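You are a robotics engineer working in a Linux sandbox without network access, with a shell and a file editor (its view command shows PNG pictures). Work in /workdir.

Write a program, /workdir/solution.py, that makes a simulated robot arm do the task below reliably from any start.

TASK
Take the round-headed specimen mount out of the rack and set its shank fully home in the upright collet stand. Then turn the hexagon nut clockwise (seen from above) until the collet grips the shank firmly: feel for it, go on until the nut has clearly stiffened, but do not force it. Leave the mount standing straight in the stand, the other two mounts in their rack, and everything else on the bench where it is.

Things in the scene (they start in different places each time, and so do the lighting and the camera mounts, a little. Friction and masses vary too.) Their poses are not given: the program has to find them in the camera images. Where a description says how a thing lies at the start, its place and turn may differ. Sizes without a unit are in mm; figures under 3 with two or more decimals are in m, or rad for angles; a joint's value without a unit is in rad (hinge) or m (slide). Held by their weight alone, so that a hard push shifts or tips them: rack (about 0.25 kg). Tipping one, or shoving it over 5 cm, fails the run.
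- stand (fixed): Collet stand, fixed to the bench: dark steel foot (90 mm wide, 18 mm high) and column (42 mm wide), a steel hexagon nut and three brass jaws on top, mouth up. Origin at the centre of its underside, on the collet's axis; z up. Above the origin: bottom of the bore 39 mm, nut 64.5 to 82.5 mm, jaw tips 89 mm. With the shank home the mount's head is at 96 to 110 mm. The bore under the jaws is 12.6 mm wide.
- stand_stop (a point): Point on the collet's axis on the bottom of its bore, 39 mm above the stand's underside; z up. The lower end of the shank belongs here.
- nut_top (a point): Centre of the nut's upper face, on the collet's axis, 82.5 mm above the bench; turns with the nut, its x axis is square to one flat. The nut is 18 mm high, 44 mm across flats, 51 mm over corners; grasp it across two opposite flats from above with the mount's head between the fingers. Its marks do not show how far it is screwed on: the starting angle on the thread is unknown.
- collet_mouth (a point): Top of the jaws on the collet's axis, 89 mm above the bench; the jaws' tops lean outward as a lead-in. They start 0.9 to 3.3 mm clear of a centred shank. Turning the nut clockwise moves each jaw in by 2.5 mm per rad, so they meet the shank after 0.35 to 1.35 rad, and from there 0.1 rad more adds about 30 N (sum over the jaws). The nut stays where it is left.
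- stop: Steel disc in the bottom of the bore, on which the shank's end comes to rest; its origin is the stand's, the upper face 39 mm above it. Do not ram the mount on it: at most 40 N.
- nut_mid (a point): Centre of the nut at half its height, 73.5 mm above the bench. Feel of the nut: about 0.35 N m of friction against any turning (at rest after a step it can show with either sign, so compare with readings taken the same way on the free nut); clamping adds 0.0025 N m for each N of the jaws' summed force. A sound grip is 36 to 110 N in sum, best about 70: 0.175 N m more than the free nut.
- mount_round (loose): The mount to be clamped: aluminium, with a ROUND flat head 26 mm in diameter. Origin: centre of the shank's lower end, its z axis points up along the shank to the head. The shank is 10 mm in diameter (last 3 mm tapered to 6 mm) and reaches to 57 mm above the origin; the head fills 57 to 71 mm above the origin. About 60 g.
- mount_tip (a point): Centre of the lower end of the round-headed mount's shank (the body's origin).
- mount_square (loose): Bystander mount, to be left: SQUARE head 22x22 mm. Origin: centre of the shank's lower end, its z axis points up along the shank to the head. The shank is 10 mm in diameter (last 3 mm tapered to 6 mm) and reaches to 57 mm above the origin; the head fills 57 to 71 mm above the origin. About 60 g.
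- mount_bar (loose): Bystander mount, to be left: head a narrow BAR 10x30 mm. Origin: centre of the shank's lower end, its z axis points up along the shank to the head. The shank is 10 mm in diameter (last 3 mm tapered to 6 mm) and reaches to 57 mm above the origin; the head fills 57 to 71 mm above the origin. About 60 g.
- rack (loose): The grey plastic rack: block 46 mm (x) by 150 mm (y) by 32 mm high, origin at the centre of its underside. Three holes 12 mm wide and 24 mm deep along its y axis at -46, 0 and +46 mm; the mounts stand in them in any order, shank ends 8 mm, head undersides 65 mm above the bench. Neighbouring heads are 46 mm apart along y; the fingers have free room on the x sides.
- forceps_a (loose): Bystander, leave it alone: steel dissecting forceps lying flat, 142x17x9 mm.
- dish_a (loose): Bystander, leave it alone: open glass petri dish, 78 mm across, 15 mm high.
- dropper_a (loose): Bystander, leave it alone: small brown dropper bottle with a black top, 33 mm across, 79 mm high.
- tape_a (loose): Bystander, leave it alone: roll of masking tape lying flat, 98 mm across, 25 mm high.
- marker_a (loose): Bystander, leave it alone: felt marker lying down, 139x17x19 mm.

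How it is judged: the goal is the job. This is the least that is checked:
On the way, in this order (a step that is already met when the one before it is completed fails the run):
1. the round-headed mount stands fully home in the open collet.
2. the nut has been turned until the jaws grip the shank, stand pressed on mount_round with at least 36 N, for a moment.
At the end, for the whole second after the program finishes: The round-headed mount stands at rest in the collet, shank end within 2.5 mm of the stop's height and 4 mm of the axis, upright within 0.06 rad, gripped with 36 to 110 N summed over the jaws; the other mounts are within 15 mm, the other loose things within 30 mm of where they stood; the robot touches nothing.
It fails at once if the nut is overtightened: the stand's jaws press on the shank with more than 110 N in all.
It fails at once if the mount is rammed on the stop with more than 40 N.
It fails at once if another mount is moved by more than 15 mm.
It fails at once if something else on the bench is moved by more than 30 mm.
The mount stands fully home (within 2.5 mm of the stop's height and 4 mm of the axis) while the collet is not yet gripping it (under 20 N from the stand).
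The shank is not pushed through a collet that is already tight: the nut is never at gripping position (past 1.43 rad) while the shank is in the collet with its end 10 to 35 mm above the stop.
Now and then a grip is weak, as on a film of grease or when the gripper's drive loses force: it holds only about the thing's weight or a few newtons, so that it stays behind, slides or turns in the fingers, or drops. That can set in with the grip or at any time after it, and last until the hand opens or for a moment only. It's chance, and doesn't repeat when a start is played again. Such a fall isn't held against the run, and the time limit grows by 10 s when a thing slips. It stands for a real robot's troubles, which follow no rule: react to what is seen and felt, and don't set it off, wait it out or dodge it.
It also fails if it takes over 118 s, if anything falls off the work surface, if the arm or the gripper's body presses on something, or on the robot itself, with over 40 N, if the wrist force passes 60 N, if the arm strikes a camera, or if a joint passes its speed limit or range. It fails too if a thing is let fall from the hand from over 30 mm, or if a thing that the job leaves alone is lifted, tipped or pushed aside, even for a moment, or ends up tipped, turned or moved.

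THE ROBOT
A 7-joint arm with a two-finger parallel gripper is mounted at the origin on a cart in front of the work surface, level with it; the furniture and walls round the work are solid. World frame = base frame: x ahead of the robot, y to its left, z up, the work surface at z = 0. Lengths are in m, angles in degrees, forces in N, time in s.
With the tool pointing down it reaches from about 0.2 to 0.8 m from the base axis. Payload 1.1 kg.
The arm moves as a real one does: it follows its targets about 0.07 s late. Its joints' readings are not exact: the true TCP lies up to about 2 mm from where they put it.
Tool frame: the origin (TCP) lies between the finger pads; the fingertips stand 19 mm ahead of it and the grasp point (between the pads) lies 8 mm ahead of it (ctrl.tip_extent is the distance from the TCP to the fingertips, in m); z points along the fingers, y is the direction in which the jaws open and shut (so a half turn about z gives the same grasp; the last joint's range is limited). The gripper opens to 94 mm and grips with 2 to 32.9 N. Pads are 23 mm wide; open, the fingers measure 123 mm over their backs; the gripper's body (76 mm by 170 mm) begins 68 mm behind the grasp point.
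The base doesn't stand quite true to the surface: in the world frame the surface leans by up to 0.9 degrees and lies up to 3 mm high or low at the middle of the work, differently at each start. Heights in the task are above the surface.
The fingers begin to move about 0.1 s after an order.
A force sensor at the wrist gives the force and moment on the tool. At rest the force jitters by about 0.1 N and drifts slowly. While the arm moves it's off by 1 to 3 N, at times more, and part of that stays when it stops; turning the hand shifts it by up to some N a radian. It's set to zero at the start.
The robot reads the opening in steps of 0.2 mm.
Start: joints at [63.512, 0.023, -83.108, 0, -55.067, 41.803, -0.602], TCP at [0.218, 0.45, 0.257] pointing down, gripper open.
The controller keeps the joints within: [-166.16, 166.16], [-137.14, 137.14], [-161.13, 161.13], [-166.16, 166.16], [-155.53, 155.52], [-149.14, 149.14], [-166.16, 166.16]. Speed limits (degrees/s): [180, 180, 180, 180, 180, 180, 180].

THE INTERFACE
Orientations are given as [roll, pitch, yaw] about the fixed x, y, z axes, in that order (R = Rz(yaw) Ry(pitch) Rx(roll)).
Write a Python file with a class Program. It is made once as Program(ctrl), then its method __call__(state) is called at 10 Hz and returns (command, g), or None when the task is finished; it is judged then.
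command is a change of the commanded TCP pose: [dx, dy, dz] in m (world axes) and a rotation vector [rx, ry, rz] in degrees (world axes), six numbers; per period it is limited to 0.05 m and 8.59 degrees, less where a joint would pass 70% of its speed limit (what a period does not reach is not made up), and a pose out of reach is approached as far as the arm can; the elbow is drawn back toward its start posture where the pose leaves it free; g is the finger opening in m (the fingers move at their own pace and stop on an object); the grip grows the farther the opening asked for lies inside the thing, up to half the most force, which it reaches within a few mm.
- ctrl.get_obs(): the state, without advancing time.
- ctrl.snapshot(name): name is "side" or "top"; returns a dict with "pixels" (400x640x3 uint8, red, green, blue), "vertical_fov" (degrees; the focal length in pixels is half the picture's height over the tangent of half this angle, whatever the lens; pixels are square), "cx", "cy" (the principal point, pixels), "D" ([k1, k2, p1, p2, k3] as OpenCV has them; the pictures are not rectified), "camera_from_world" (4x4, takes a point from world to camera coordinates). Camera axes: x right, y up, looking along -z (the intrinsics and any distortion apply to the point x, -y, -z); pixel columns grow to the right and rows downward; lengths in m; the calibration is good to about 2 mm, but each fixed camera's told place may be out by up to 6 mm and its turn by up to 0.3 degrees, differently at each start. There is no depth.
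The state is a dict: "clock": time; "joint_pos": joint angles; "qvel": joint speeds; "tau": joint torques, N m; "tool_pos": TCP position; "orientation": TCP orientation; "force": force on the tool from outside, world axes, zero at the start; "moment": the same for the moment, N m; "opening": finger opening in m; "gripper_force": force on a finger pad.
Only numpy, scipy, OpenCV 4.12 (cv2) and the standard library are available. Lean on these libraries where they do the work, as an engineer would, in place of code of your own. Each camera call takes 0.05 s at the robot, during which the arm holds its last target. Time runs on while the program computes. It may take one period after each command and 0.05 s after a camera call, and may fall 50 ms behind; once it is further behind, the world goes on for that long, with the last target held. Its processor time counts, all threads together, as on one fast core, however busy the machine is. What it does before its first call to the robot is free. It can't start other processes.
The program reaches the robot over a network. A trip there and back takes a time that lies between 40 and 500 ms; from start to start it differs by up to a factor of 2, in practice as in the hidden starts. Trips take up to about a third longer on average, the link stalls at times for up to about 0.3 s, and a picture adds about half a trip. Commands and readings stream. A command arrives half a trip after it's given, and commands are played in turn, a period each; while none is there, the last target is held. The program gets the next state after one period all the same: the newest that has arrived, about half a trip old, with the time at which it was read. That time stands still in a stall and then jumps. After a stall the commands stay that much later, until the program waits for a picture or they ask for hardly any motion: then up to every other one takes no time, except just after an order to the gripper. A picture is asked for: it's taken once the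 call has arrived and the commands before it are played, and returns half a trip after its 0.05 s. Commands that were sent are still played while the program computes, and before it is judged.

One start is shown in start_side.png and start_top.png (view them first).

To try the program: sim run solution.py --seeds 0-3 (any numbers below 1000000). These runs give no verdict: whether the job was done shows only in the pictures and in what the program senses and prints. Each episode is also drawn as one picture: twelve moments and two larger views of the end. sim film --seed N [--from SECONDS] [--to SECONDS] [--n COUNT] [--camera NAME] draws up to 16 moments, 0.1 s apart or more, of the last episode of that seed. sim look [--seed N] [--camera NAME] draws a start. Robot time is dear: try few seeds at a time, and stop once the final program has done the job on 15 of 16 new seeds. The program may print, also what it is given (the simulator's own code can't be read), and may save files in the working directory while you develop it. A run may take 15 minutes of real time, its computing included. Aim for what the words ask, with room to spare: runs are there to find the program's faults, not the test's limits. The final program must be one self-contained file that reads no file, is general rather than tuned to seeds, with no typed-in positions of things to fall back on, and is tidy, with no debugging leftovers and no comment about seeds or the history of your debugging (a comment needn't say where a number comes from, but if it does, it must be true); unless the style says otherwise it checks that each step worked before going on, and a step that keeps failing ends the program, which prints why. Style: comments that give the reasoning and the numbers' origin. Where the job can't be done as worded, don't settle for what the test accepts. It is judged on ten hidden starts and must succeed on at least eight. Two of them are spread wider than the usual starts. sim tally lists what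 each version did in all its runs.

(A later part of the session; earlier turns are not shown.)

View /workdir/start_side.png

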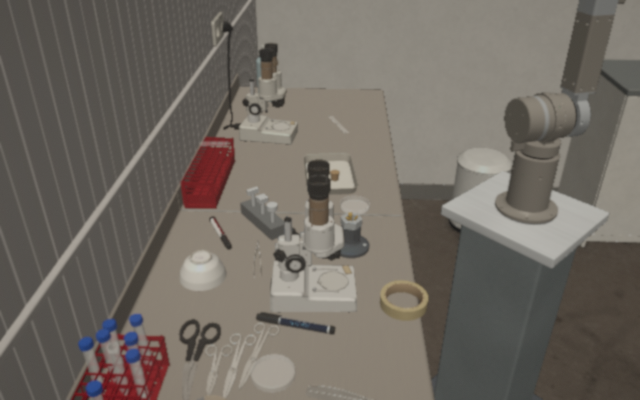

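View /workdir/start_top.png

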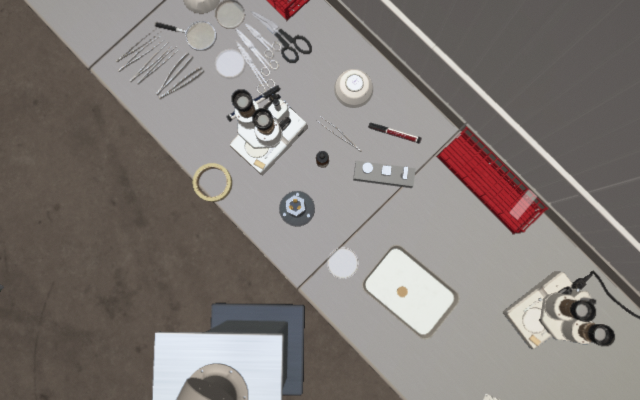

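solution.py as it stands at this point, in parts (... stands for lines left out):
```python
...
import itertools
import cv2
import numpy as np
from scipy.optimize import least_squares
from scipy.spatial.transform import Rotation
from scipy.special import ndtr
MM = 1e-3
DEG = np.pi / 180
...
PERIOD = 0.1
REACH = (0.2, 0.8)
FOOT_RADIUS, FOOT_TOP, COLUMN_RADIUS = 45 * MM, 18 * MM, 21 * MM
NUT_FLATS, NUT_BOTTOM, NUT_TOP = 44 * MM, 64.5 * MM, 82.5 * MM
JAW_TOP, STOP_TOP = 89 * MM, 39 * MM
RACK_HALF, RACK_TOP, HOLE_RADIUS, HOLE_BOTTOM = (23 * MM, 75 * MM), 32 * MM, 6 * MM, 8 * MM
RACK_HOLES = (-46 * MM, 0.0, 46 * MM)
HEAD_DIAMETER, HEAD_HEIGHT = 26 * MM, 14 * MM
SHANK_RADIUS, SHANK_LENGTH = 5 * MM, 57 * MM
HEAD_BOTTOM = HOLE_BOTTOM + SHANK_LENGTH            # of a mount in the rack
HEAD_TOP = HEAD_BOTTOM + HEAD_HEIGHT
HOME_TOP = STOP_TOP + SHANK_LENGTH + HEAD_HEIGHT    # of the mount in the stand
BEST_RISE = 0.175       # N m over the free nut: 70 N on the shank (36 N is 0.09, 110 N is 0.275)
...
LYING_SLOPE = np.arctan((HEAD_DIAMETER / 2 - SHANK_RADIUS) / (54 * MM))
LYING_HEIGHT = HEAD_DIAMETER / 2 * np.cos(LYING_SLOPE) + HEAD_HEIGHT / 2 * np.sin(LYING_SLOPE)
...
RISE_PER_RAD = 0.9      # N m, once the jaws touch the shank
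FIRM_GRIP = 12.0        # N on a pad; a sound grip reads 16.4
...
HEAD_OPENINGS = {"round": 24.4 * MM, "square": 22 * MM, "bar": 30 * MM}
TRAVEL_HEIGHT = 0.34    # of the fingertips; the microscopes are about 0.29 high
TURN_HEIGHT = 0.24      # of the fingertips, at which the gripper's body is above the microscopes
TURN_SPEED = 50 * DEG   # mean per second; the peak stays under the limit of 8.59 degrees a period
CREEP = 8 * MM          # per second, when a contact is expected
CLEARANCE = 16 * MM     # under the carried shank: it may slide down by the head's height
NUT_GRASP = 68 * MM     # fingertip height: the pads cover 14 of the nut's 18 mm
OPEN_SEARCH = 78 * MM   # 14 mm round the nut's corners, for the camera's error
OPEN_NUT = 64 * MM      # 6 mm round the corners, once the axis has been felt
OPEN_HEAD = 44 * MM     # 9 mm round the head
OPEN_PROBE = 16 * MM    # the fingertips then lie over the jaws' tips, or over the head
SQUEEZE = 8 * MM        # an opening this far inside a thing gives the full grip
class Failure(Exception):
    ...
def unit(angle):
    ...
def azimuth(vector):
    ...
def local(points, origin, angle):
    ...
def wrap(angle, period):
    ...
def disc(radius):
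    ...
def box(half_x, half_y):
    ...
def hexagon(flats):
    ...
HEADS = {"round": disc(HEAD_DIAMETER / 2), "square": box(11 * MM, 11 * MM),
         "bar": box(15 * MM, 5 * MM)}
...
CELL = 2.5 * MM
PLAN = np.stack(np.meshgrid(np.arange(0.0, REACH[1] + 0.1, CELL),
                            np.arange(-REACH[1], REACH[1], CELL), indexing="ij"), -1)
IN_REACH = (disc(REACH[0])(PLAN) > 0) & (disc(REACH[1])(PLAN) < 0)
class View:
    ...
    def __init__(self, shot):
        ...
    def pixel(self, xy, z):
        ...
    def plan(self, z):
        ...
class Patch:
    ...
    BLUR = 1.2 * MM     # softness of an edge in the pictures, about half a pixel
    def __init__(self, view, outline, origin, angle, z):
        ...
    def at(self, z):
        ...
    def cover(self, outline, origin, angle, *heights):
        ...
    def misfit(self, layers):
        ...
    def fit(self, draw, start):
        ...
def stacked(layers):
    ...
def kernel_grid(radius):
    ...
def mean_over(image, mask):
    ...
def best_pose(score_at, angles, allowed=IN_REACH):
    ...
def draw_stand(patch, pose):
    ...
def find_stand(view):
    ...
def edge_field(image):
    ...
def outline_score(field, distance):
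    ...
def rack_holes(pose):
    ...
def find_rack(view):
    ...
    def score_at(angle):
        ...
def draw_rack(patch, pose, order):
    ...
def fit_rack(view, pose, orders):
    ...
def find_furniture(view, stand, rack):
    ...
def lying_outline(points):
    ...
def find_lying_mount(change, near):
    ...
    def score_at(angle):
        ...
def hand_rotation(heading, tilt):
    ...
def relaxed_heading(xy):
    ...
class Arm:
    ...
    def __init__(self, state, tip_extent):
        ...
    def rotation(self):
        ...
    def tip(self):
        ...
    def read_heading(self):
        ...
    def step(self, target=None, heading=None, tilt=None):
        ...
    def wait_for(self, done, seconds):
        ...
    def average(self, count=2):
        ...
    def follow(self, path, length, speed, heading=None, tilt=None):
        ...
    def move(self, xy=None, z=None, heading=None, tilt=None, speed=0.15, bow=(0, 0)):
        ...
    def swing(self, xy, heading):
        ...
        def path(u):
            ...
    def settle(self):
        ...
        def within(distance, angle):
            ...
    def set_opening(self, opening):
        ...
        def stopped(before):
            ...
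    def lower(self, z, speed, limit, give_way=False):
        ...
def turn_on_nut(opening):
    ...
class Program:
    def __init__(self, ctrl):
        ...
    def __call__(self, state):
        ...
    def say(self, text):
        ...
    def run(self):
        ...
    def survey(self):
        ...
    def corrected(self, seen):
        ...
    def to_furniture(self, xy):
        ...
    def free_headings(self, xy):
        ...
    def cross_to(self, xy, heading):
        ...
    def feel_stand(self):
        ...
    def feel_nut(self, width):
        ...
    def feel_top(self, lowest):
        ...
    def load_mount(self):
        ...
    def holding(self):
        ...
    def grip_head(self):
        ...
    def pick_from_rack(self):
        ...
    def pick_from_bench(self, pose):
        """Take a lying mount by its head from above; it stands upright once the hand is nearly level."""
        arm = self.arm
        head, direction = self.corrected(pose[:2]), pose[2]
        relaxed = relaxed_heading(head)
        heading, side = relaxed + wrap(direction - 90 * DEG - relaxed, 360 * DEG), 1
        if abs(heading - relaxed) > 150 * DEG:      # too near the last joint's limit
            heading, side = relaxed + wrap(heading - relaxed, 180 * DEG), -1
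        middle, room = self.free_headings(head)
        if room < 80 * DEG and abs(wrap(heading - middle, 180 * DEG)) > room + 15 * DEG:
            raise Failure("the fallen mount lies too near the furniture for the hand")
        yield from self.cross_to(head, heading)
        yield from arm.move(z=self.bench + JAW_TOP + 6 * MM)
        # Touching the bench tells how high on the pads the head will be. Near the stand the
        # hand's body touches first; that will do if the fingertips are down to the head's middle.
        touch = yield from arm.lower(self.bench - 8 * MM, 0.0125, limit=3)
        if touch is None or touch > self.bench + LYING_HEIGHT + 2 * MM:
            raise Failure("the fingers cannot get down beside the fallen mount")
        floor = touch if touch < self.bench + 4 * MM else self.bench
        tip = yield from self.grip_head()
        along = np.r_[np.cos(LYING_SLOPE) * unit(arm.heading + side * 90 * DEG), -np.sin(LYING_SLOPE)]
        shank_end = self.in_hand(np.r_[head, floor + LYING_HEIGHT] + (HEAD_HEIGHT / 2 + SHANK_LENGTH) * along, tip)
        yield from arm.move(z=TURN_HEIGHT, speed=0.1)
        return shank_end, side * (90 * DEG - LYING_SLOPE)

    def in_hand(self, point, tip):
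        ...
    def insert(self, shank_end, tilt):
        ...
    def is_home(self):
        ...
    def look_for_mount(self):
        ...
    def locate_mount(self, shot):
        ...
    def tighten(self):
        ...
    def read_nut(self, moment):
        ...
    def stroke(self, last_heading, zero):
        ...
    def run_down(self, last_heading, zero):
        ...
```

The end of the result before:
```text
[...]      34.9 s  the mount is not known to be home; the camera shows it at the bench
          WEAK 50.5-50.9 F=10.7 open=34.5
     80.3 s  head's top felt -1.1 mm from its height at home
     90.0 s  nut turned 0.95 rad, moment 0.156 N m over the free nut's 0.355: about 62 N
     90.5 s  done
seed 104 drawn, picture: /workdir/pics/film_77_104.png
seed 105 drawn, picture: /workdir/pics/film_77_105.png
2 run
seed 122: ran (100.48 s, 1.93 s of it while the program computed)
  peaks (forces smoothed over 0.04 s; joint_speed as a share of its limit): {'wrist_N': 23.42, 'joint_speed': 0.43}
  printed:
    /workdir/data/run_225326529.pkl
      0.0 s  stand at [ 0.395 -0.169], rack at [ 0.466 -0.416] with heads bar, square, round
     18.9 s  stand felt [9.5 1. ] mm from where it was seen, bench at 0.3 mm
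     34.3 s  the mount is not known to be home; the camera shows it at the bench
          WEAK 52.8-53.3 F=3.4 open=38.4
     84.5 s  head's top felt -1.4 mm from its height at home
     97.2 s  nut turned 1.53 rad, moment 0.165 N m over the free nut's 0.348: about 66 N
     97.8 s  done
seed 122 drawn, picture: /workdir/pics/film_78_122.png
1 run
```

```bash
cd /workdir; python3 - <<'E'
import pickle,numpy as np
np.set_printoptions(precision=0,suppress=True,linewidth=220)
for n in (224525468,224525432,225326529):
    L=pickle.load(open('/workdir/data/run_%d.pkl'%n,'rb'))
    Q=np.array([l[4]['joint_pos'] for l in L]);F=np.array([np.linalg.norm(l[4]['force']) for l in L]);print(Q.min(0),Q.max(0))
    d={}
    for l,f in zip(L,F):
        if f>8: d[(int(l[4]['clock']/3)*3,l[0])]=round(max(f,d.get((int(l[4]['clock']/3)*3,l[0]),0)))
    print(d)
E
```

View /workdir/pics/film_78_122.png

```text
[ -74.  -15. -126.   -0.  -64.   16. -145.] [ 64.  30. -54.  85. -41.  59. 135.]
{(12, 'feel_s/feel_n/set_op'): 14, (12, 'feel_s/feel_n/averag'): 12, (18, 'load_m/pick_f/move'): 13, (54, 'load_m/pick_f/grip_h'): 21, (54, 'load_m/pick_f/move'): 17, (72, 'load_m/insert/insert'): 10, (84, 'load_m/is_hom/move'): 11, (84, 'load_m/is_hom/settle'): 11, (93, 'tighte/stroke/run_do'): 8, (96, 'tighte/stroke/step'): 8, (96, 'tighte/stroke/wait_f'): 8}
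[ -71.  -19. -133.   -1.  -64.   15.  -56.] [ 64.  26. -61.  80. -42.  55. 136.]
{(9, 'feel_s/feel_n/set_op'): 8, (12, 'feel_s/feel_n/set_op'): 13, (12, 'feel_s/feel_n/averag'): 13, (18, 'load_m/pick_f/move'): 13, (48, 'load_m/pick_f/lower'): 9, (48, 'load_m/pick_f/grip_h'): 24, (51, 'load_m/pick_f/grip_h'): 11, (51, 'load_m/pick_f/move'): 11, (66, 'load_m/insert/insert'): 11, (78, 'load_m/is_hom/move'): 9, (78, 'load_m/is_hom/settle'): 10, (84, 'tighte/stroke/run_do'): 8, (87, 'tighte/stroke/run_do'): 9, (87, 'tighte/stroke/step'): 8, (87, 'tighte/stroke/averag'): 8, (87, 'tighte/stroke/wait_f'): 8}
[ -86.  -30. -139.   -0.  -69.   14. -150.] [ 64.  22. -68.  71. -43.  52. 130.]
{(12, 'feel_s/feel_n/set_op'): 20, (12, 'feel_s/feel_n/averag'): 19, (18, 'load_m/pick_f/move'): 17, (18, 'load_m/pick_f/cross_'): 12, (51, 'load_m/pick_f/grip_h'): 9, (72, 'load_m/insert/insert'): 10, (81, 'load_m/is_hom/move'): 12, (81, 'load_m/is_hom/settle'): 12, (90, 'tighte/stroke/run_do'): 8, (93, 'tighte/stroke/run_do'): 10, (93, 'tighte/stroke/step'): 9, (93, 'tighte/stroke/wait_f'): 10, (93, 'tighte/stroke/averag'): 9, (96, 'tighte/stroke/averag'): 10, (96, 'tighte/stroke/step'): 9, (96, 'tighte/stroke/wait_f'): 9, (96, 'tighte/set_op/wait_f'): 10}
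```

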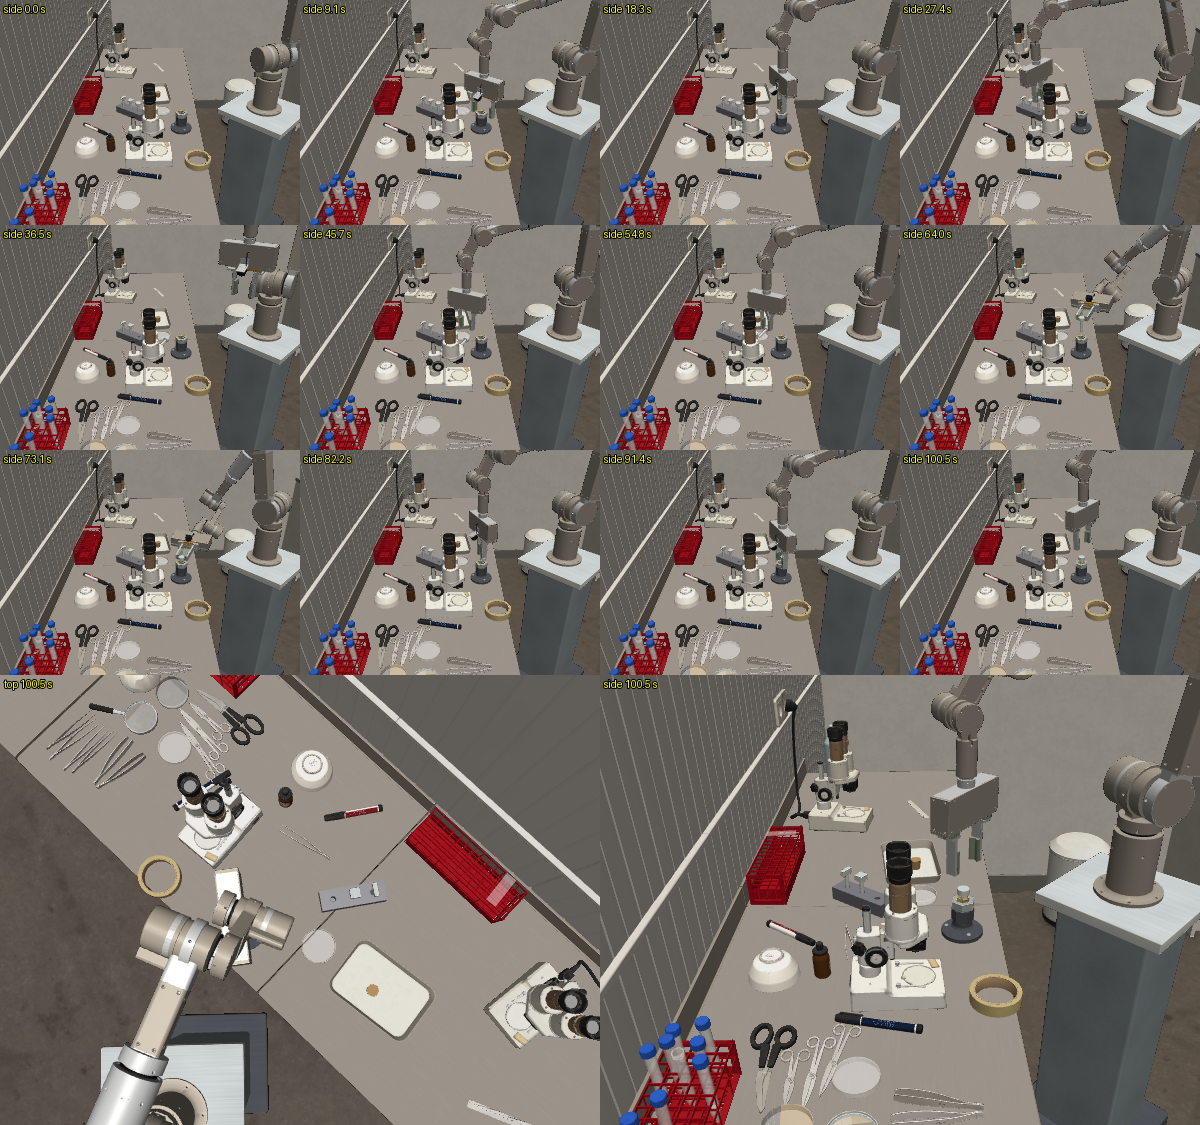

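```bash
cd /workdir; python3 - <<'E'
s=open('/workdir/solution.py').read()
a="        floor = touch if touch < self.bench + 4 * MM else self.bench\n"
assert a in s
s=s.replace(a,a+"        yield from arm.move(z=max(touch + 1 * MM, floor + 5 * MM))      # off the bench, to close freely\n")
open('/workdir/solution.py','w').write(s)
E
sed -n '1,65p;350,900p' solution.py; awk 'length>110' solution.py | wc -l
```

```text
"""Set the round-headed specimen mount in the collet stand and tighten the nut by feel.

1. One top picture gives the stand, the nut's turn, the rack and the order of the heads.
   (The side camera is not used: a microscope often hides the work from it.)
2. The camera may be over 10 mm out, but nearly alike at stand and rack. So the fingers feel
   for the stand, which is fixed, and the difference corrects everything that was seen.
3. The mount is lowered into the collet until it meets the stop, and is let go. A touch on its
   head confirms that it is home. If it slips from the fingers, it is looked for and taken again.
4. The nut is turned until its moment has risen by 0.175 N m over that of the free nut.

Lengths are in m and angles in rad.
"""
import itertools

import cv2
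import numpy as np
from scipy.optimize import least_squares
from scipy.spatial.transform import Rotation
from scipy.special import ndtr

MM = 1e-3
DEG = np.pi / 180

# From the task description; heights are above the bench.
PERIOD = 0.1
REACH = (0.2, 0.8)
FOOT_RADIUS, FOOT_TOP, COLUMN_RADIUS = 45 * MM, 18 * MM, 21 * MM
NUT_FLATS, NUT_BOTTOM, NUT_TOP = 44 * MM, 64.5 * MM, 82.5 * MM
JAW_TOP, STOP_TOP = 89 * MM, 39 * MM
RACK_HALF, RACK_TOP, HOLE_RADIUS, HOLE_BOTTOM = (23 * MM, 75 * MM), 32 * MM, 6 * MM, 8 * MM
RACK_HOLES = (-46 * MM, 0.0, 46 * MM)
HEAD_DIAMETER, HEAD_HEIGHT = 26 * MM, 14 * MM
SHANK_RADIUS, SHANK_LENGTH = 5 * MM, 57 * MM
HEAD_BOTTOM = HOLE_BOTTOM + SHANK_LENGTH            # of a mount in the rack
HEAD_TOP = HEAD_BOTTOM + HEAD_HEIGHT
HOME_TOP = STOP_TOP + SHANK_LENGTH + HEAD_HEIGHT    # of the mount in the stand
BEST_RISE = 0.175       # N m over the free nut: 70 N on the shank (36 N is 0.09, 110 N is 0.275)

# A lying mount rests on its head's rim and on the start of the taper, 54 mm apart.
LYING_SLOPE = np.arctan((HEAD_DIAMETER / 2 - SHANK_RADIUS) / (54 * MM))
LYING_HEIGHT = HEAD_DIAMETER / 2 * np.cos(LYING_SLOPE) + HEAD_HEIGHT / 2 * np.sin(LYING_SLOPE)

# Measured on the robot.
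RISE_PER_RAD = 0.9      # N m, once the jaws touch the shank
FIRM_GRIP = 12.0        # N on a pad; a sound grip reads 16.4

# The opening on each head across the rack: its width, but the round one sinks 1.6 mm into the pads.
HEAD_OPENINGS = {"round": 24.4 * MM, "square": 22 * MM, "bar": 30 * MM}

TRAVEL_HEIGHT = 0.34    # of the fingertips; the microscopes are about 0.29 high
TURN_HEIGHT = 0.24      # of the fingertips, at which the gripper's body is above the microscopes
TURN_SPEED = 50 * DEG   # mean per second; the peak stays under the limit of 8.59 degrees a period
CREEP = 8 * MM          # per second, when a contact is expected
CLEARANCE = 16 * MM     # under the carried shank: it may slide down by the head's height
NUT_GRASP = 68 * MM     # fingertip height: the pads cover 14 of the nut's 18 mm
OPEN_SEARCH = 78 * MM   # 14 mm round the nut's corners, for the camera's error
OPEN_NUT = 64 * MM      # 6 mm round the corners, once the axis has been felt
OPEN_HEAD = 44 * MM     # 9 mm round the head
OPEN_PROBE = 16 * MM    # the fingertips then lie over the jaws' tips, or over the head
SQUEEZE = 8 * MM        # an opening this far inside a thing gives the full grip


class Failure(Exception):
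    """A step could not be done; the message says why."""

        raise Failure("the mount fell and is not to be seen lying on the bench")
    return pose


# ---------------------------------------------------------------- arm

def hand_rotation(heading, tilt):
    """Heading: direction in which the fingers open. Tilt: 0 points them down, and a positive
    tilt swings them up towards heading - 90 degrees."""
    return Rotation.from_euler("ZXY", [heading + 90 * DEG, 180 * DEG, -tilt])


def relaxed_heading(xy):
    """The heading at xy with the last joint in the middle of its range."""
    return azimuth(xy) + 90 * DEG


class Arm:
    """Motion primitives, each a generator that yields one command per period.

    Positions are those of the point midway between the fingertips. Readings come late by an
    unknown and changing time, so every wait is for something that shows in them.
    """

    def __init__(self, state, tip_extent):
        self.state, self.tip_extent = state, tip_extent
        self.target, self.opening, self.tilt = self.tip, state["opening"], 0.0
        self.heading = relaxed_heading(self.target)
        self.heading = self.read_heading()

    @property
    def rotation(self):
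        return Rotation.from_euler("xyz", self.state["orientation"], degrees=True)

    @property
    def tip(self):
        return self.state["tool_pos"] + self.rotation.apply([0, 0, self.tip_extent])

    def read_heading(self):
        return self.heading + wrap(azimuth(self.rotation.apply([0, 1, 0])) - self.heading, 360 * DEG)

    def step(self, target=None, heading=None, tilt=None):
        old_target, old = self.target, hand_rotation(self.heading, self.tilt)
        self.target = self.target if target is None else target
        self.heading = self.heading if heading is None else heading
        self.tilt = self.tilt if tilt is None else tilt
        new, tip = hand_rotation(self.heading, self.tilt), [0, 0, self.tip_extent]
        yield np.r_[self.target - old_target - new.apply(tip) + old.apply(tip),
                    (new * old.inv()).as_rotvec(degrees=True)]

    def wait_for(self, done, seconds):
        """Hold still until done(previous reading) is true of a new one; False if it never is."""
        end = self.state["clock"] + seconds
        while self.state["clock"] < end:
            before = self.state
            yield from self.step()
            if self.state["clock"] > before["clock"] and done(before):
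                return True
        return False

    def average(self, count=2):
        """Mean force, moment about the vertical and fingertip position over new readings."""
        rows = []
        for _ in range(count):
            yield from self.wait_for(lambda _: True, 1.0)
            rows.append(np.r_[self.state["force"], self.state["moment"][2], self.tip])
        mean = np.mean(rows, 0)
        return mean[:3], mean[3], mean[4:]

    def follow(self, path, length, speed, heading=None, tilt=None):
        """Run along path(0..1) at a mean speed, starting and stopping smoothly."""
        start = np.array([self.heading, self.tilt])
        turn = np.array([self.heading if heading is None else heading,
                         self.tilt if tilt is None else tilt]) - start
        # The square root holds the acceleration to 0.8 m/s2. Tilting moves the whole arm, so
        # it gets half the speed of turning.
        seconds = max(length / speed, np.hypot(turn[0], 2 * turn[1]) / TURN_SPEED,
                      2.5 * np.sqrt(length), PERIOD)
        for u in np.linspace(0, 1, int(np.ceil(seconds / PERIOD)) + 1)[1:]:
            u = (1 - np.cos(np.pi * u)) / 2
            yield from self.step(path(u), *(start + u * turn))

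    def move(self, xy=None, z=None, heading=None, tilt=None, speed=0.15, bow=(0, 0)):
        """A straight move, or one bowed sideways by the given vector half way."""
        start = self.target
        goal = np.r_[start[:2] if xy is None else xy, start[2] if z is None else z]
        yield from self.follow(lambda u: start + u * (goal - start) + 4 * u * (1 - u) * np.r_[bow, 0],
                               np.linalg.norm(goal - start) + np.linalg.norm(bow), speed, heading, tilt)

    def swing(self, xy, heading):
        """A long move to the travel height over xy, on an arc round the base."""
        start = np.array([np.hypot(*self.target[:2]), azimuth(self.target), self.target[2]])
        change = np.array([np.hypot(*xy), azimuth(xy), TRAVEL_HEIGHT]) - start

        def path(u):
            radius, angle, z = start + u * change
            return np.r_[radius * unit(angle), z]

        length = np.linalg.norm(change * (1, max(start[0], np.hypot(*xy)), 1))
        yield from self.follow(path, length, 0.25, heading)

    def settle(self):
        """Wait until the readings show the hand at rest on its target."""
        goal = hand_rotation(self.heading, self.tilt)

        def within(distance, angle):
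            return (np.linalg.norm(self.tip - self.target) < distance
                    and (goal * self.rotation.inv()).magnitude() < angle)

        # Friction in the joints leaves the hand up to about 3 mm off its target.
        yield from self.wait_for(
            lambda before: within(3.5 * MM, 0.8 * DEG)
            and np.linalg.norm(self.state["tool_pos"] - before["tool_pos"]) < 0.4 * MM, 2.5)
        if not within(8 * MM, 3 * DEG):
            raise Failure("the arm did not reach its target")

    def set_opening(self, opening):
        """Move the fingers and wait until they are there or have stopped on something."""
        start, self.opening = self.state["opening"], opening

        def stopped(before):
            now = self.state["opening"]
            return (abs(now - opening) < 2 * MM
                    or (abs(now - start) > 1 * MM and abs(now - before["opening"]) < 0.3 * MM))

        yield from self.wait_for(stopped, 2.0)

    def lower(self, z, speed, limit, give_way=False):
        """Go down to z from rest. Returns the height at which `limit` N pushed back, or None.

        The target leads the last reading by 5 mm at most (0.4 s of travel on fast moves),
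        however late that reading is; at about 4 N/mm this bounds the force of a slow contact.
        With give_way the hand also follows sideways forces.
        """
        yield from self.settle()
        rest, _, _ = yield from self.average()
        lead = max(5 * MM, 0.4 * speed)
        end = self.state["clock"] + 2 * (self.target[2] - z) / speed + 1.5
        while self.state["clock"] < end and self.tip[2] > z + 1.5 * MM:
            force, xy = self.state["force"] - rest, self.target[:2]
            if force[2] > limit:
                height = self.tip[2]
                yield from self.step(np.r_[xy, height + 1 * MM])    # take the load off
                return height
            if give_way and np.hypot(*force[:2]) > 2.5:     # N; less may be the sensor's error
                xy = xy + 0.05 * MM * force[:2]             # slow enough for a reading 0.6 s late
            down = max(self.target[2] - speed * PERIOD, self.tip[2] - lead, z)
            yield from self.step(np.r_[xy, min(down, self.target[2])])
        return None


# ---------------------------------------------------------------- the job

def turn_on_nut(opening):
    """Angle by which the pads are askew to the nut's flats, from how far they are held open."""
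    corners = NUT_FLATS / np.cos(30 * DEG)
    return 30 * DEG - np.arccos(np.clip(opening, NUT_FLATS, corners) / corners)


class Program:
    def __init__(self, ctrl):
        self.ctrl = ctrl
        self.arm = None
        self.steps = self.run()

    def __call__(self, state):
        if self.arm is None:
            self.arm = Arm(state, self.ctrl.tip_extent)
        self.arm.state = state
        command = next(self.steps, None)
        return None if command is None else (command, self.arm.opening)

    def say(self, text):
        print(f"{self.arm.state['clock']:5.1f} s  {text}")

    def run(self):
        try:
            self.survey()
            yield from self.feel_stand()
            yield from self.load_mount()
            yield from self.tighten()
            self.say("done")
        except Failure as why:
            self.say(f"giving up: {why}")
        # Straight up, clear of everything; a mount still in the fingers is kept there.
        yield from self.arm.move(z=max(self.arm.target[2], HOME_TOP + 50 * MM))
        yield from self.arm.wait_for(lambda _: self.arm.tip[2] > self.arm.target[2] - 5 * MM, 2.0)

    # ------------------------------------------------------------ where things are

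    def survey(self):
        self.first_view = view = View(self.ctrl.snapshot("top"))
        self.stand_seen, self.flat = find_stand(view)
        self.rack, self.orders = fit_rack(view, find_rack(view), itertools.permutations(HEADS))
        self.furniture = find_furniture(view, self.stand_seen, self.rack)
        self.axis, self.bench = self.stand_seen, 0.0
        self.say(f"stand at {self.axis.round(3)}, rack at {self.rack[:2].round(3)} "
                 f"with heads {', '.join(self.orders[0])}")

    def corrected(self, seen):
        """A place seen by the camera, in the arm's coordinates."""
        return seen + self.axis - self.stand_seen

    def to_furniture(self, xy):
        return min(self.corrected(self.furniture) - xy, key=np.linalg.norm, default=np.ones(2))

    def free_headings(self, xy):
        """Middle and half-width of the range of headings that the hand may take low down at xy."""
        # The body's corners sweep a circle of 93 mm, and a microscope's upper part reaches
        # about 55 mm from its middle. With under 20 mm between them the hand stays broadside.
        relaxed, towards = relaxed_heading(xy), self.to_furniture(xy)
        if np.linalg.norm(towards) > 0.17:
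            return relaxed, 80 * DEG
        return relaxed + wrap(azimuth(towards) + 90 * DEG - relaxed, 180 * DEG), 40 * DEG

    def cross_to(self, xy, heading):
        """A level move, bowed away from the furniture so that the hand can turn on the way."""
        towards = self.to_furniture((self.arm.target[:2] + xy) / 2)
        distance = np.linalg.norm(towards)
        yield from self.arm.move(xy, heading=heading, bow=-towards / distance * max(0.19 - distance, 0))

    def feel_stand(self):
        """Find the stand's axis and the bench's height in the arm's own coordinates."""
        arm = self.arm
        middle, _ = self.free_headings(self.axis)
        # Two directions 60 degrees apart, both across flats or both across corners.
        headings = middle + wrap(self.flat - middle, 30 * DEG) + np.array([30, -30]) * DEG
        width = NUT_FLATS / np.cos(wrap(headings[0] - self.flat, 60 * DEG))

        arm.opening = OPEN_SEARCH
        yield from arm.swing(self.axis, headings[0])
        yield from arm.move(z=JAW_TOP + 10 * MM)
        if (yield from arm.lower(NUT_GRASP, 0.025, limit=6)) is not None:
            raise Failure("the fingers landed on something beside the nut")
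        along = []
        for heading in headings:
            yield from arm.move(self.axis, NUT_GRASP, heading)
            along.append((yield from self.feel_nut(width)))
        self.axis = np.linalg.solve(unit(headings).T, along)

        yield from arm.move(self.axis, JAW_TOP + 10 * MM, middle)
        height = yield from self.feel_top(JAW_TOP - 10 * MM)
        if height is None:
            raise Failure("the collet's jaws were not felt where they should be")
        self.bench = height - JAW_TOP
        self.say(f"stand felt {((self.axis - self.stand_seen) / MM).round(1)} mm from where it "
                 f"was seen, bench at {self.bench / MM:.1f} mm")

    def feel_nut(self, width):
        """Position of the nut's centre along the heading, from closing the fingers on it.
< truncated lines 316-341 >
...       return (yield from self.arm.lower(lowest, CREEP, limit=2.5))

    # ------------------------------------------------------------ the mount

    def load_mount(self):
        """Get the mount home in the collet, from wherever it is or comes to lie."""
        place, pose = "rack", None
        for attempt in range(4):
            if attempt:
                place, pose = yield from self.look_for_mount()
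            if place == "rack":
                shank_end, tilt = yield from self.pick_from_rack()
            elif place == "bench":
                shank_end, tilt = yield from self.pick_from_bench(pose)
            if place == "stand" or (yield from self.insert(shank_end, tilt)):
                if (yield from self.is_home()):
                    return
        raise Failure("the mount could not be set home in four tries")

    def holding(self):
        return self.arm.state["opening"] > HEAD_DIAMETER - SQUEEZE + 2 * MM

    def grip_head(self):
        """Close on a head, anew if the grip is felt to be weak. Returns the hand's position."""
        arm = self.arm
        for _ in range(3):
            yield from arm.settle()
            yield from arm.set_opening(HEAD_DIAMETER - SQUEEZE)
            _, _, tip = yield from arm.average()
            if arm.state["gripper_force"] > FIRM_GRIP:
                return tip
            self.say(f"the grip on the head is only {arm.state['gripper_force']:.1f} N; taking it again")
            yield from arm.set_opening(OPEN_HEAD)
        raise Failure("the fingers get no firm grip on the head")

    def pick_from_rack(self):
        """Lift the mount out. Returns its shank's end in hand axes and the tilt that holds it upright."""
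        arm = self.arm
        while True:
            hole = self.orders[0].index("round")
            head = self.corrected(rack_holes(self.rack)[hole])
            middle, room = self.free_headings(head)
            heading = middle + wrap(self.rack[2] - middle, 180 * DEG)
            # To keep off the furniture the hand may come 20 degrees askew: the fingers then
            # still clear the neighbouring heads by about 10 mm.
            heading += np.clip(np.clip(heading, middle - room, middle + room) - heading, -20 * DEG, 20 * DEG)
            yield from arm.move(z=max(arm.target[2], self.bench + JAW_TOP + 25 * MM))
            arm.opening = OPEN_HEAD
            yield from self.cross_to(head, heading)
            yield from arm.move(z=self.bench + HEAD_TOP + 8 * MM)
            # The hand swerves about 3 mm as its joints reverse, enough to drag the rack. So it
            # goes too deep and reverses before gripping.
            if (yield from arm.lower(self.bench + HEAD_BOTTOM - 9 * MM, 0.025, limit=5)) is not None:
                raise Failure("the fingers landed on something in the rack")
            # Fingertips level with the head's underside: at home they stay 7 mm above the jaws.
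            yield from arm.move(z=self.bench + HEAD_BOTTOM, speed=0.02)
            tip = yield from self.grip_head()
            width = arm.state["opening"]
            felt = min(HEAD_OPENINGS, key=lambda name: abs(HEAD_OPENINGS[name] - width))
            if felt == "round":
                break
            self.say(f"this head is {width / MM:.1f} mm wide: it is the {felt} one")
            yield from arm.set_opening(OPEN_HEAD)
            self.orders = [order for order in self.orders if order[hole] == felt]
            if not self.orders:
                raise Failure("no head in the rack has the round one's width")
        shank_end = self.in_hand(np.r_[head, self.bench + HOLE_BOTTOM], tip)
        yield from arm.move(z=arm.target[2] + 30 * MM, speed=0.04)      # gently out of the hole
        yield from arm.move(z=self.bench + JAW_TOP + CLEARANCE + shank_end[2])
        return shank_end, 0.0

    def pick_from_bench(self, pose):
        """Take a lying mount by its head from above; it stands upright once the hand is nearly level."""
        arm = self.arm
        head, direction = self.corrected(pose[:2]), pose[2]
        relaxed = relaxed_heading(head)
        heading, side = relaxed + wrap(direction - 90 * DEG - relaxed, 360 * DEG), 1
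        if abs(heading - relaxed) > 150 * DEG:      # too near the last joint's limit
            heading, side = relaxed + wrap(heading - relaxed, 180 * DEG), -1
        middle, room = self.free_headings(head)
        if room < 80 * DEG and abs(wrap(heading - middle, 180 * DEG)) > room + 15 * DEG:
            raise Failure("the fallen mount lies too near the furniture for the hand")
        yield from self.cross_to(head, heading)
        yield from arm.move(z=self.bench + JAW_TOP + 6 * MM)
        # Touching the bench tells how high on the pads the head will be. Near the stand the
        # hand's body touches first; that will do if the fingertips are down to the head's middle.
        touch = yield from arm.lower(self.bench - 8 * MM, 0.0125, limit=3)
        if touch is None or touch > self.bench + LYING_HEIGHT + 2 * MM:
            raise Failure("the fingers cannot get down beside the fallen mount")
        floor = touch if touch < self.bench + 4 * MM else self.bench
        yield from arm.move(z=max(touch + 1 * MM, floor + 5 * MM))      # off the bench, to close freely
        tip = yield from self.grip_head()
        along = np.r_[np.cos(LYING_SLOPE) * unit(arm.heading + side * 90 * DEG), -np.sin(LYING_SLOPE)]
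        shank_end = self.in_hand(np.r_[head, floor + LYING_HEIGHT] + (HEAD_HEIGHT / 2 + SHANK_LENGTH) * along, tip)
        yield from arm.move(z=TURN_HEIGHT, speed=0.1)
        return shank_end, side * (90 * DEG - LYING_SLOPE)

    def in_hand(self, point, tip):
        """A point of the gripped mount in hand axes; the pads have centred it between them."""
        return hand_rotation(self.arm.heading, 0).inv().apply(point - tip) * (1, 0, 1)

    def insert(self, shank_end, tilt):
        """Lower the shank into the collet and let go. False if the mount is lost on the way."""
        arm = self.arm
        middle, room = self.free_headings(self.axis)
        if tilt:
            # A level hand pointing straight out would bring the wrist too near the base. It points
            # 45 degrees to one side, towards the furniture, which keeps the wrist away from that.
            side = np.sign(wrap(azimuth(self.to_furniture(self.axis)) - azimuth(self.axis), 360 * DEG))
            heading = relaxed_heading(self.axis) + side * (45 * DEG - 180 * DEG * (tilt < 0))
        else:
            heading = np.clip(arm.heading, middle - room, middle + room)
        home = np.r_[self.axis, self.bench + STOP_TOP] - hand_rotation(heading, tilt).apply(shank_end)
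        mouth = home[2] + JAW_TOP - STOP_TOP
        yield from self.cross_to(home[:2], heading)
        if not self.holding():
            return False
        yield from arm.move(z=mouth + CLEARANCE, tilt=tilt)

        # If the shank lands beside the mouth, try beside that: chiefly along the pads, where
        # they do not centre the head and let it swing.
        for shift in np.array([(0, 0), (0, 3.5), (0, -3.5), (3.5, 0), (-3.5, 0), (0, 7), (0, -7)]) * MM:
            yield from arm.move(home[:2] + local(shift, 0, -heading))
            height = yield from arm.lower(home[2] - 6 * MM, 0.0125, limit=6, give_way=True)
            if not self.holding():
                return False
            # A weak grip lets the mount slide in the fingers, and no contact is felt at all.
            if height is None or height < home[2] + CLEARANCE:
                break
            self.say(f"the shank is stopped {(height - home[2]) / MM:.0f} mm short of home; trying again")
            yield from arm.move(z=max(height, mouth) + 5 * MM, speed=0.04)
        else:
            raise Failure("the shank does not enter the collet")
        yield from arm.settle()
        yield from arm.set_opening(OPEN_HEAD)
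        if tilt:
            yield from arm.move(z=self.bench + HOME_TOP + 30 * MM)
            yield from arm.move(z=TURN_HEIGHT, tilt=0.0)
            yield from arm.move(heading=middle)
        return True

    def is_home(self):
        """Touch the head's top: it shows that the mount is there and how deep it stands."""
        arm, top = self.arm, self.bench + HOME_TOP
        yield from arm.move(self.axis, top + 8 * MM)
        height = yield from self.feel_top(top - 8 * MM)
        yield from arm.move(z=top + 8 * MM)
        yield from arm.settle()
        if height is None:
            return False
        self.say(f"head's top felt {(height - top) / MM:+.1f} mm from its height at home")
        return -4 * MM < height - top < 1.5 * MM    # a mount at home reads about 1 mm low

    def look_for_mount(self):
        """Take the arm out of the picture, locate the mount, and come back over the stand."""
        arm = self.arm
        yield from arm.move(z=TRAVEL_HEIGHT, tilt=0.0, speed=0.2)
        arm.opening = OPEN_HEAD
        aside = 0.4 * unit(azimuth(self.axis) + 45 * DEG)       # towards where the arm started
        yield from arm.swing(aside, relaxed_heading(aside))
        yield from arm.settle()
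        place, pose = self.locate_mount(self.ctrl.snapshot("top"))
        self.say(f"the mount is not known to be home; the camera shows it at the {place}")
        yield from arm.swing(self.axis, self.free_headings(self.axis)[0])
        yield from arm.move(z=TURN_HEIGHT)      # any higher, a far rack would be out of reach
        return place, pose

    def locate_mount(self, shot):
        """Where the mount is now: "rack", "stand", or "bench" with the pose in which it lies."""
        view = View(shot)
        full = self.orders[0]
        taken = tuple(None if name == "round" else name for name in full)
        self.rack, ranked = fit_rack(view, self.rack, [full, taken])
        if ranked[0] == full:
            return "rack", None
        # What has changed since the first picture; 20 grey levels count fully, noise is about 1.
        difference = np.abs(view.image - self.first_view.image).max(-1, keepdims=True)
        change = View({**shot, "pixels": np.clip(difference * 5, 0, 100)})
        if Patch(change, disc(HEAD_DIAMETER / 2), self.stand_seen, 0, HOME_TOP).colours.mean() > 60:
            return "stand", None
        near = disc(0.3)(PLAN - (self.stand_seen + self.rack[:2]) / 2) < 0
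        return "bench", find_lying_mount(change, near)

    # ------------------------------------------------------------ the nut

    def tighten(self):
        """Turn the nut clockwise, in as many strokes as room and grip need, until it has stiffened."""
        arm = self.arm
        middle, room = self.free_headings(self.axis)
        self.free_moments, self.turned, self.greatest_rise = [], 0.0, 0.0
        yield from arm.set_opening(OPEN_NUT)
        for _ in range(7):
            # The pair of flats that lies farthest anticlockwise within the room.
            self.flat = middle + room - (middle + room - self.flat) % (60 * DEG)
            yield from arm.move(self.axis, heading=self.flat)
            yield from arm.move(z=self.bench + NUT_GRASP)
            yield from arm.settle()
            _, zero, _ = yield from arm.average(4)      # the sensor drifts: zero it for each stroke
            yield from arm.set_opening(NUT_FLATS - SQUEEZE)
            try:
                tight = yield from self.stroke(middle - room, zero)
            except Failure:
                yield from arm.set_opening(OPEN_NUT)
                raise
            yield from arm.set_opening(OPEN_NUT)
            if tight:
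                return
        raise Failure("the fingers keep slipping on the nut")

    def read_nut(self, moment):
        """Follow the nut's angle. Returns the moment's rise over the free nut's, or None on a slip."""
        arm = self.arm
        askew = turn_on_nut(arm.state["opening"])
        slipped = askew > 2 * DEG
        flat = arm.read_heading() + np.sign(moment) * askew * slipped
        self.turned, self.flat = self.turned + self.flat - flat, flat
        if slipped:
            return None
        # The jaws meet the shank after 0.35 to 1.35 rad: the first 0.26 rad show the free nut.
        if self.turned < 0.26 or len(self.free_moments) < 3:
            if self.turned > 1.5 * DEG and arm.state["gripper_force"] > FIRM_GRIP:
                self.free_moments.append(moment)
            return 0.0
        return moment - np.median(self.free_moments)

    def stroke(self, last_heading, zero):
        """One turn with one grip, at most to last_heading. True if the nut is tight."""
        arm = self.arm
        turn = 2 * DEG      # little at first: an earlier stroke may have left the nut nearly tight
        while True:
            yield from arm.step(heading=max(arm.heading - turn, last_heading))
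            yield from arm.wait_for(lambda _: arm.read_heading() - arm.heading < 0.8 * DEG, 1.5)
            _, moment, _ = yield from arm.average(4)
            rise = self.read_nut(moment - zero)
            if rise is None:
                self.say("the fingers slipped on the nut; taking it again")
                return False
            if rise > BEST_RISE - 0.02:
                self.say(f"nut turned {self.turned:.2f} rad, moment {rise:.3f} N m over the free "
                         f"nut's {np.median(self.free_moments):.3f}: about {rise / 0.0025:.0f} N")
                return True
            if self.turned > 1.35 + 0.45:       # the latest contact, and enough for over 110 N
                raise Failure("the nut has turned far enough but does not stiffen")
            fell_back = self.greatest_rise > max(rise, 0.06)
            self.greatest_rise = max(self.greatest_rise, rise)
            if arm.heading <= last_heading:
                return False
            if fell_back:       # a nut does not ease as it tightens: a weak grip hides its moment
                turn = 2 * DEG
            elif rise > 0.03:
                turn = min((BEST_RISE - rise) / RISE_PER_RAD, 6 * DEG)
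            else:
                yield from self.run_down(last_heading, zero)
                turn = 0.0

    def run_down(self, last_heading, zero):
        """Turn steadily until the jaws begin to bite, the fingers slip or the room ends.

        The hand leads the last reading by 6 degrees at most, so however late the readings
        come it stops at a rise of about 0.14 N m or less.
        """
        arm = self.arm
        end = arm.state["clock"] + 15
        while arm.heading > last_heading and self.turned < 1.35 + 0.45:
            goal = max(arm.heading - 1.2 * DEG, arm.read_heading() - 6 * DEG, last_heading)
            yield from arm.step(heading=min(goal, arm.heading))
            rise = self.read_nut(arm.state["moment"][2] - zero)
            if rise is None or rise > 0.04:
                return
            if arm.state["clock"] > end:
                raise Failure("the hand does not turn")
1
```

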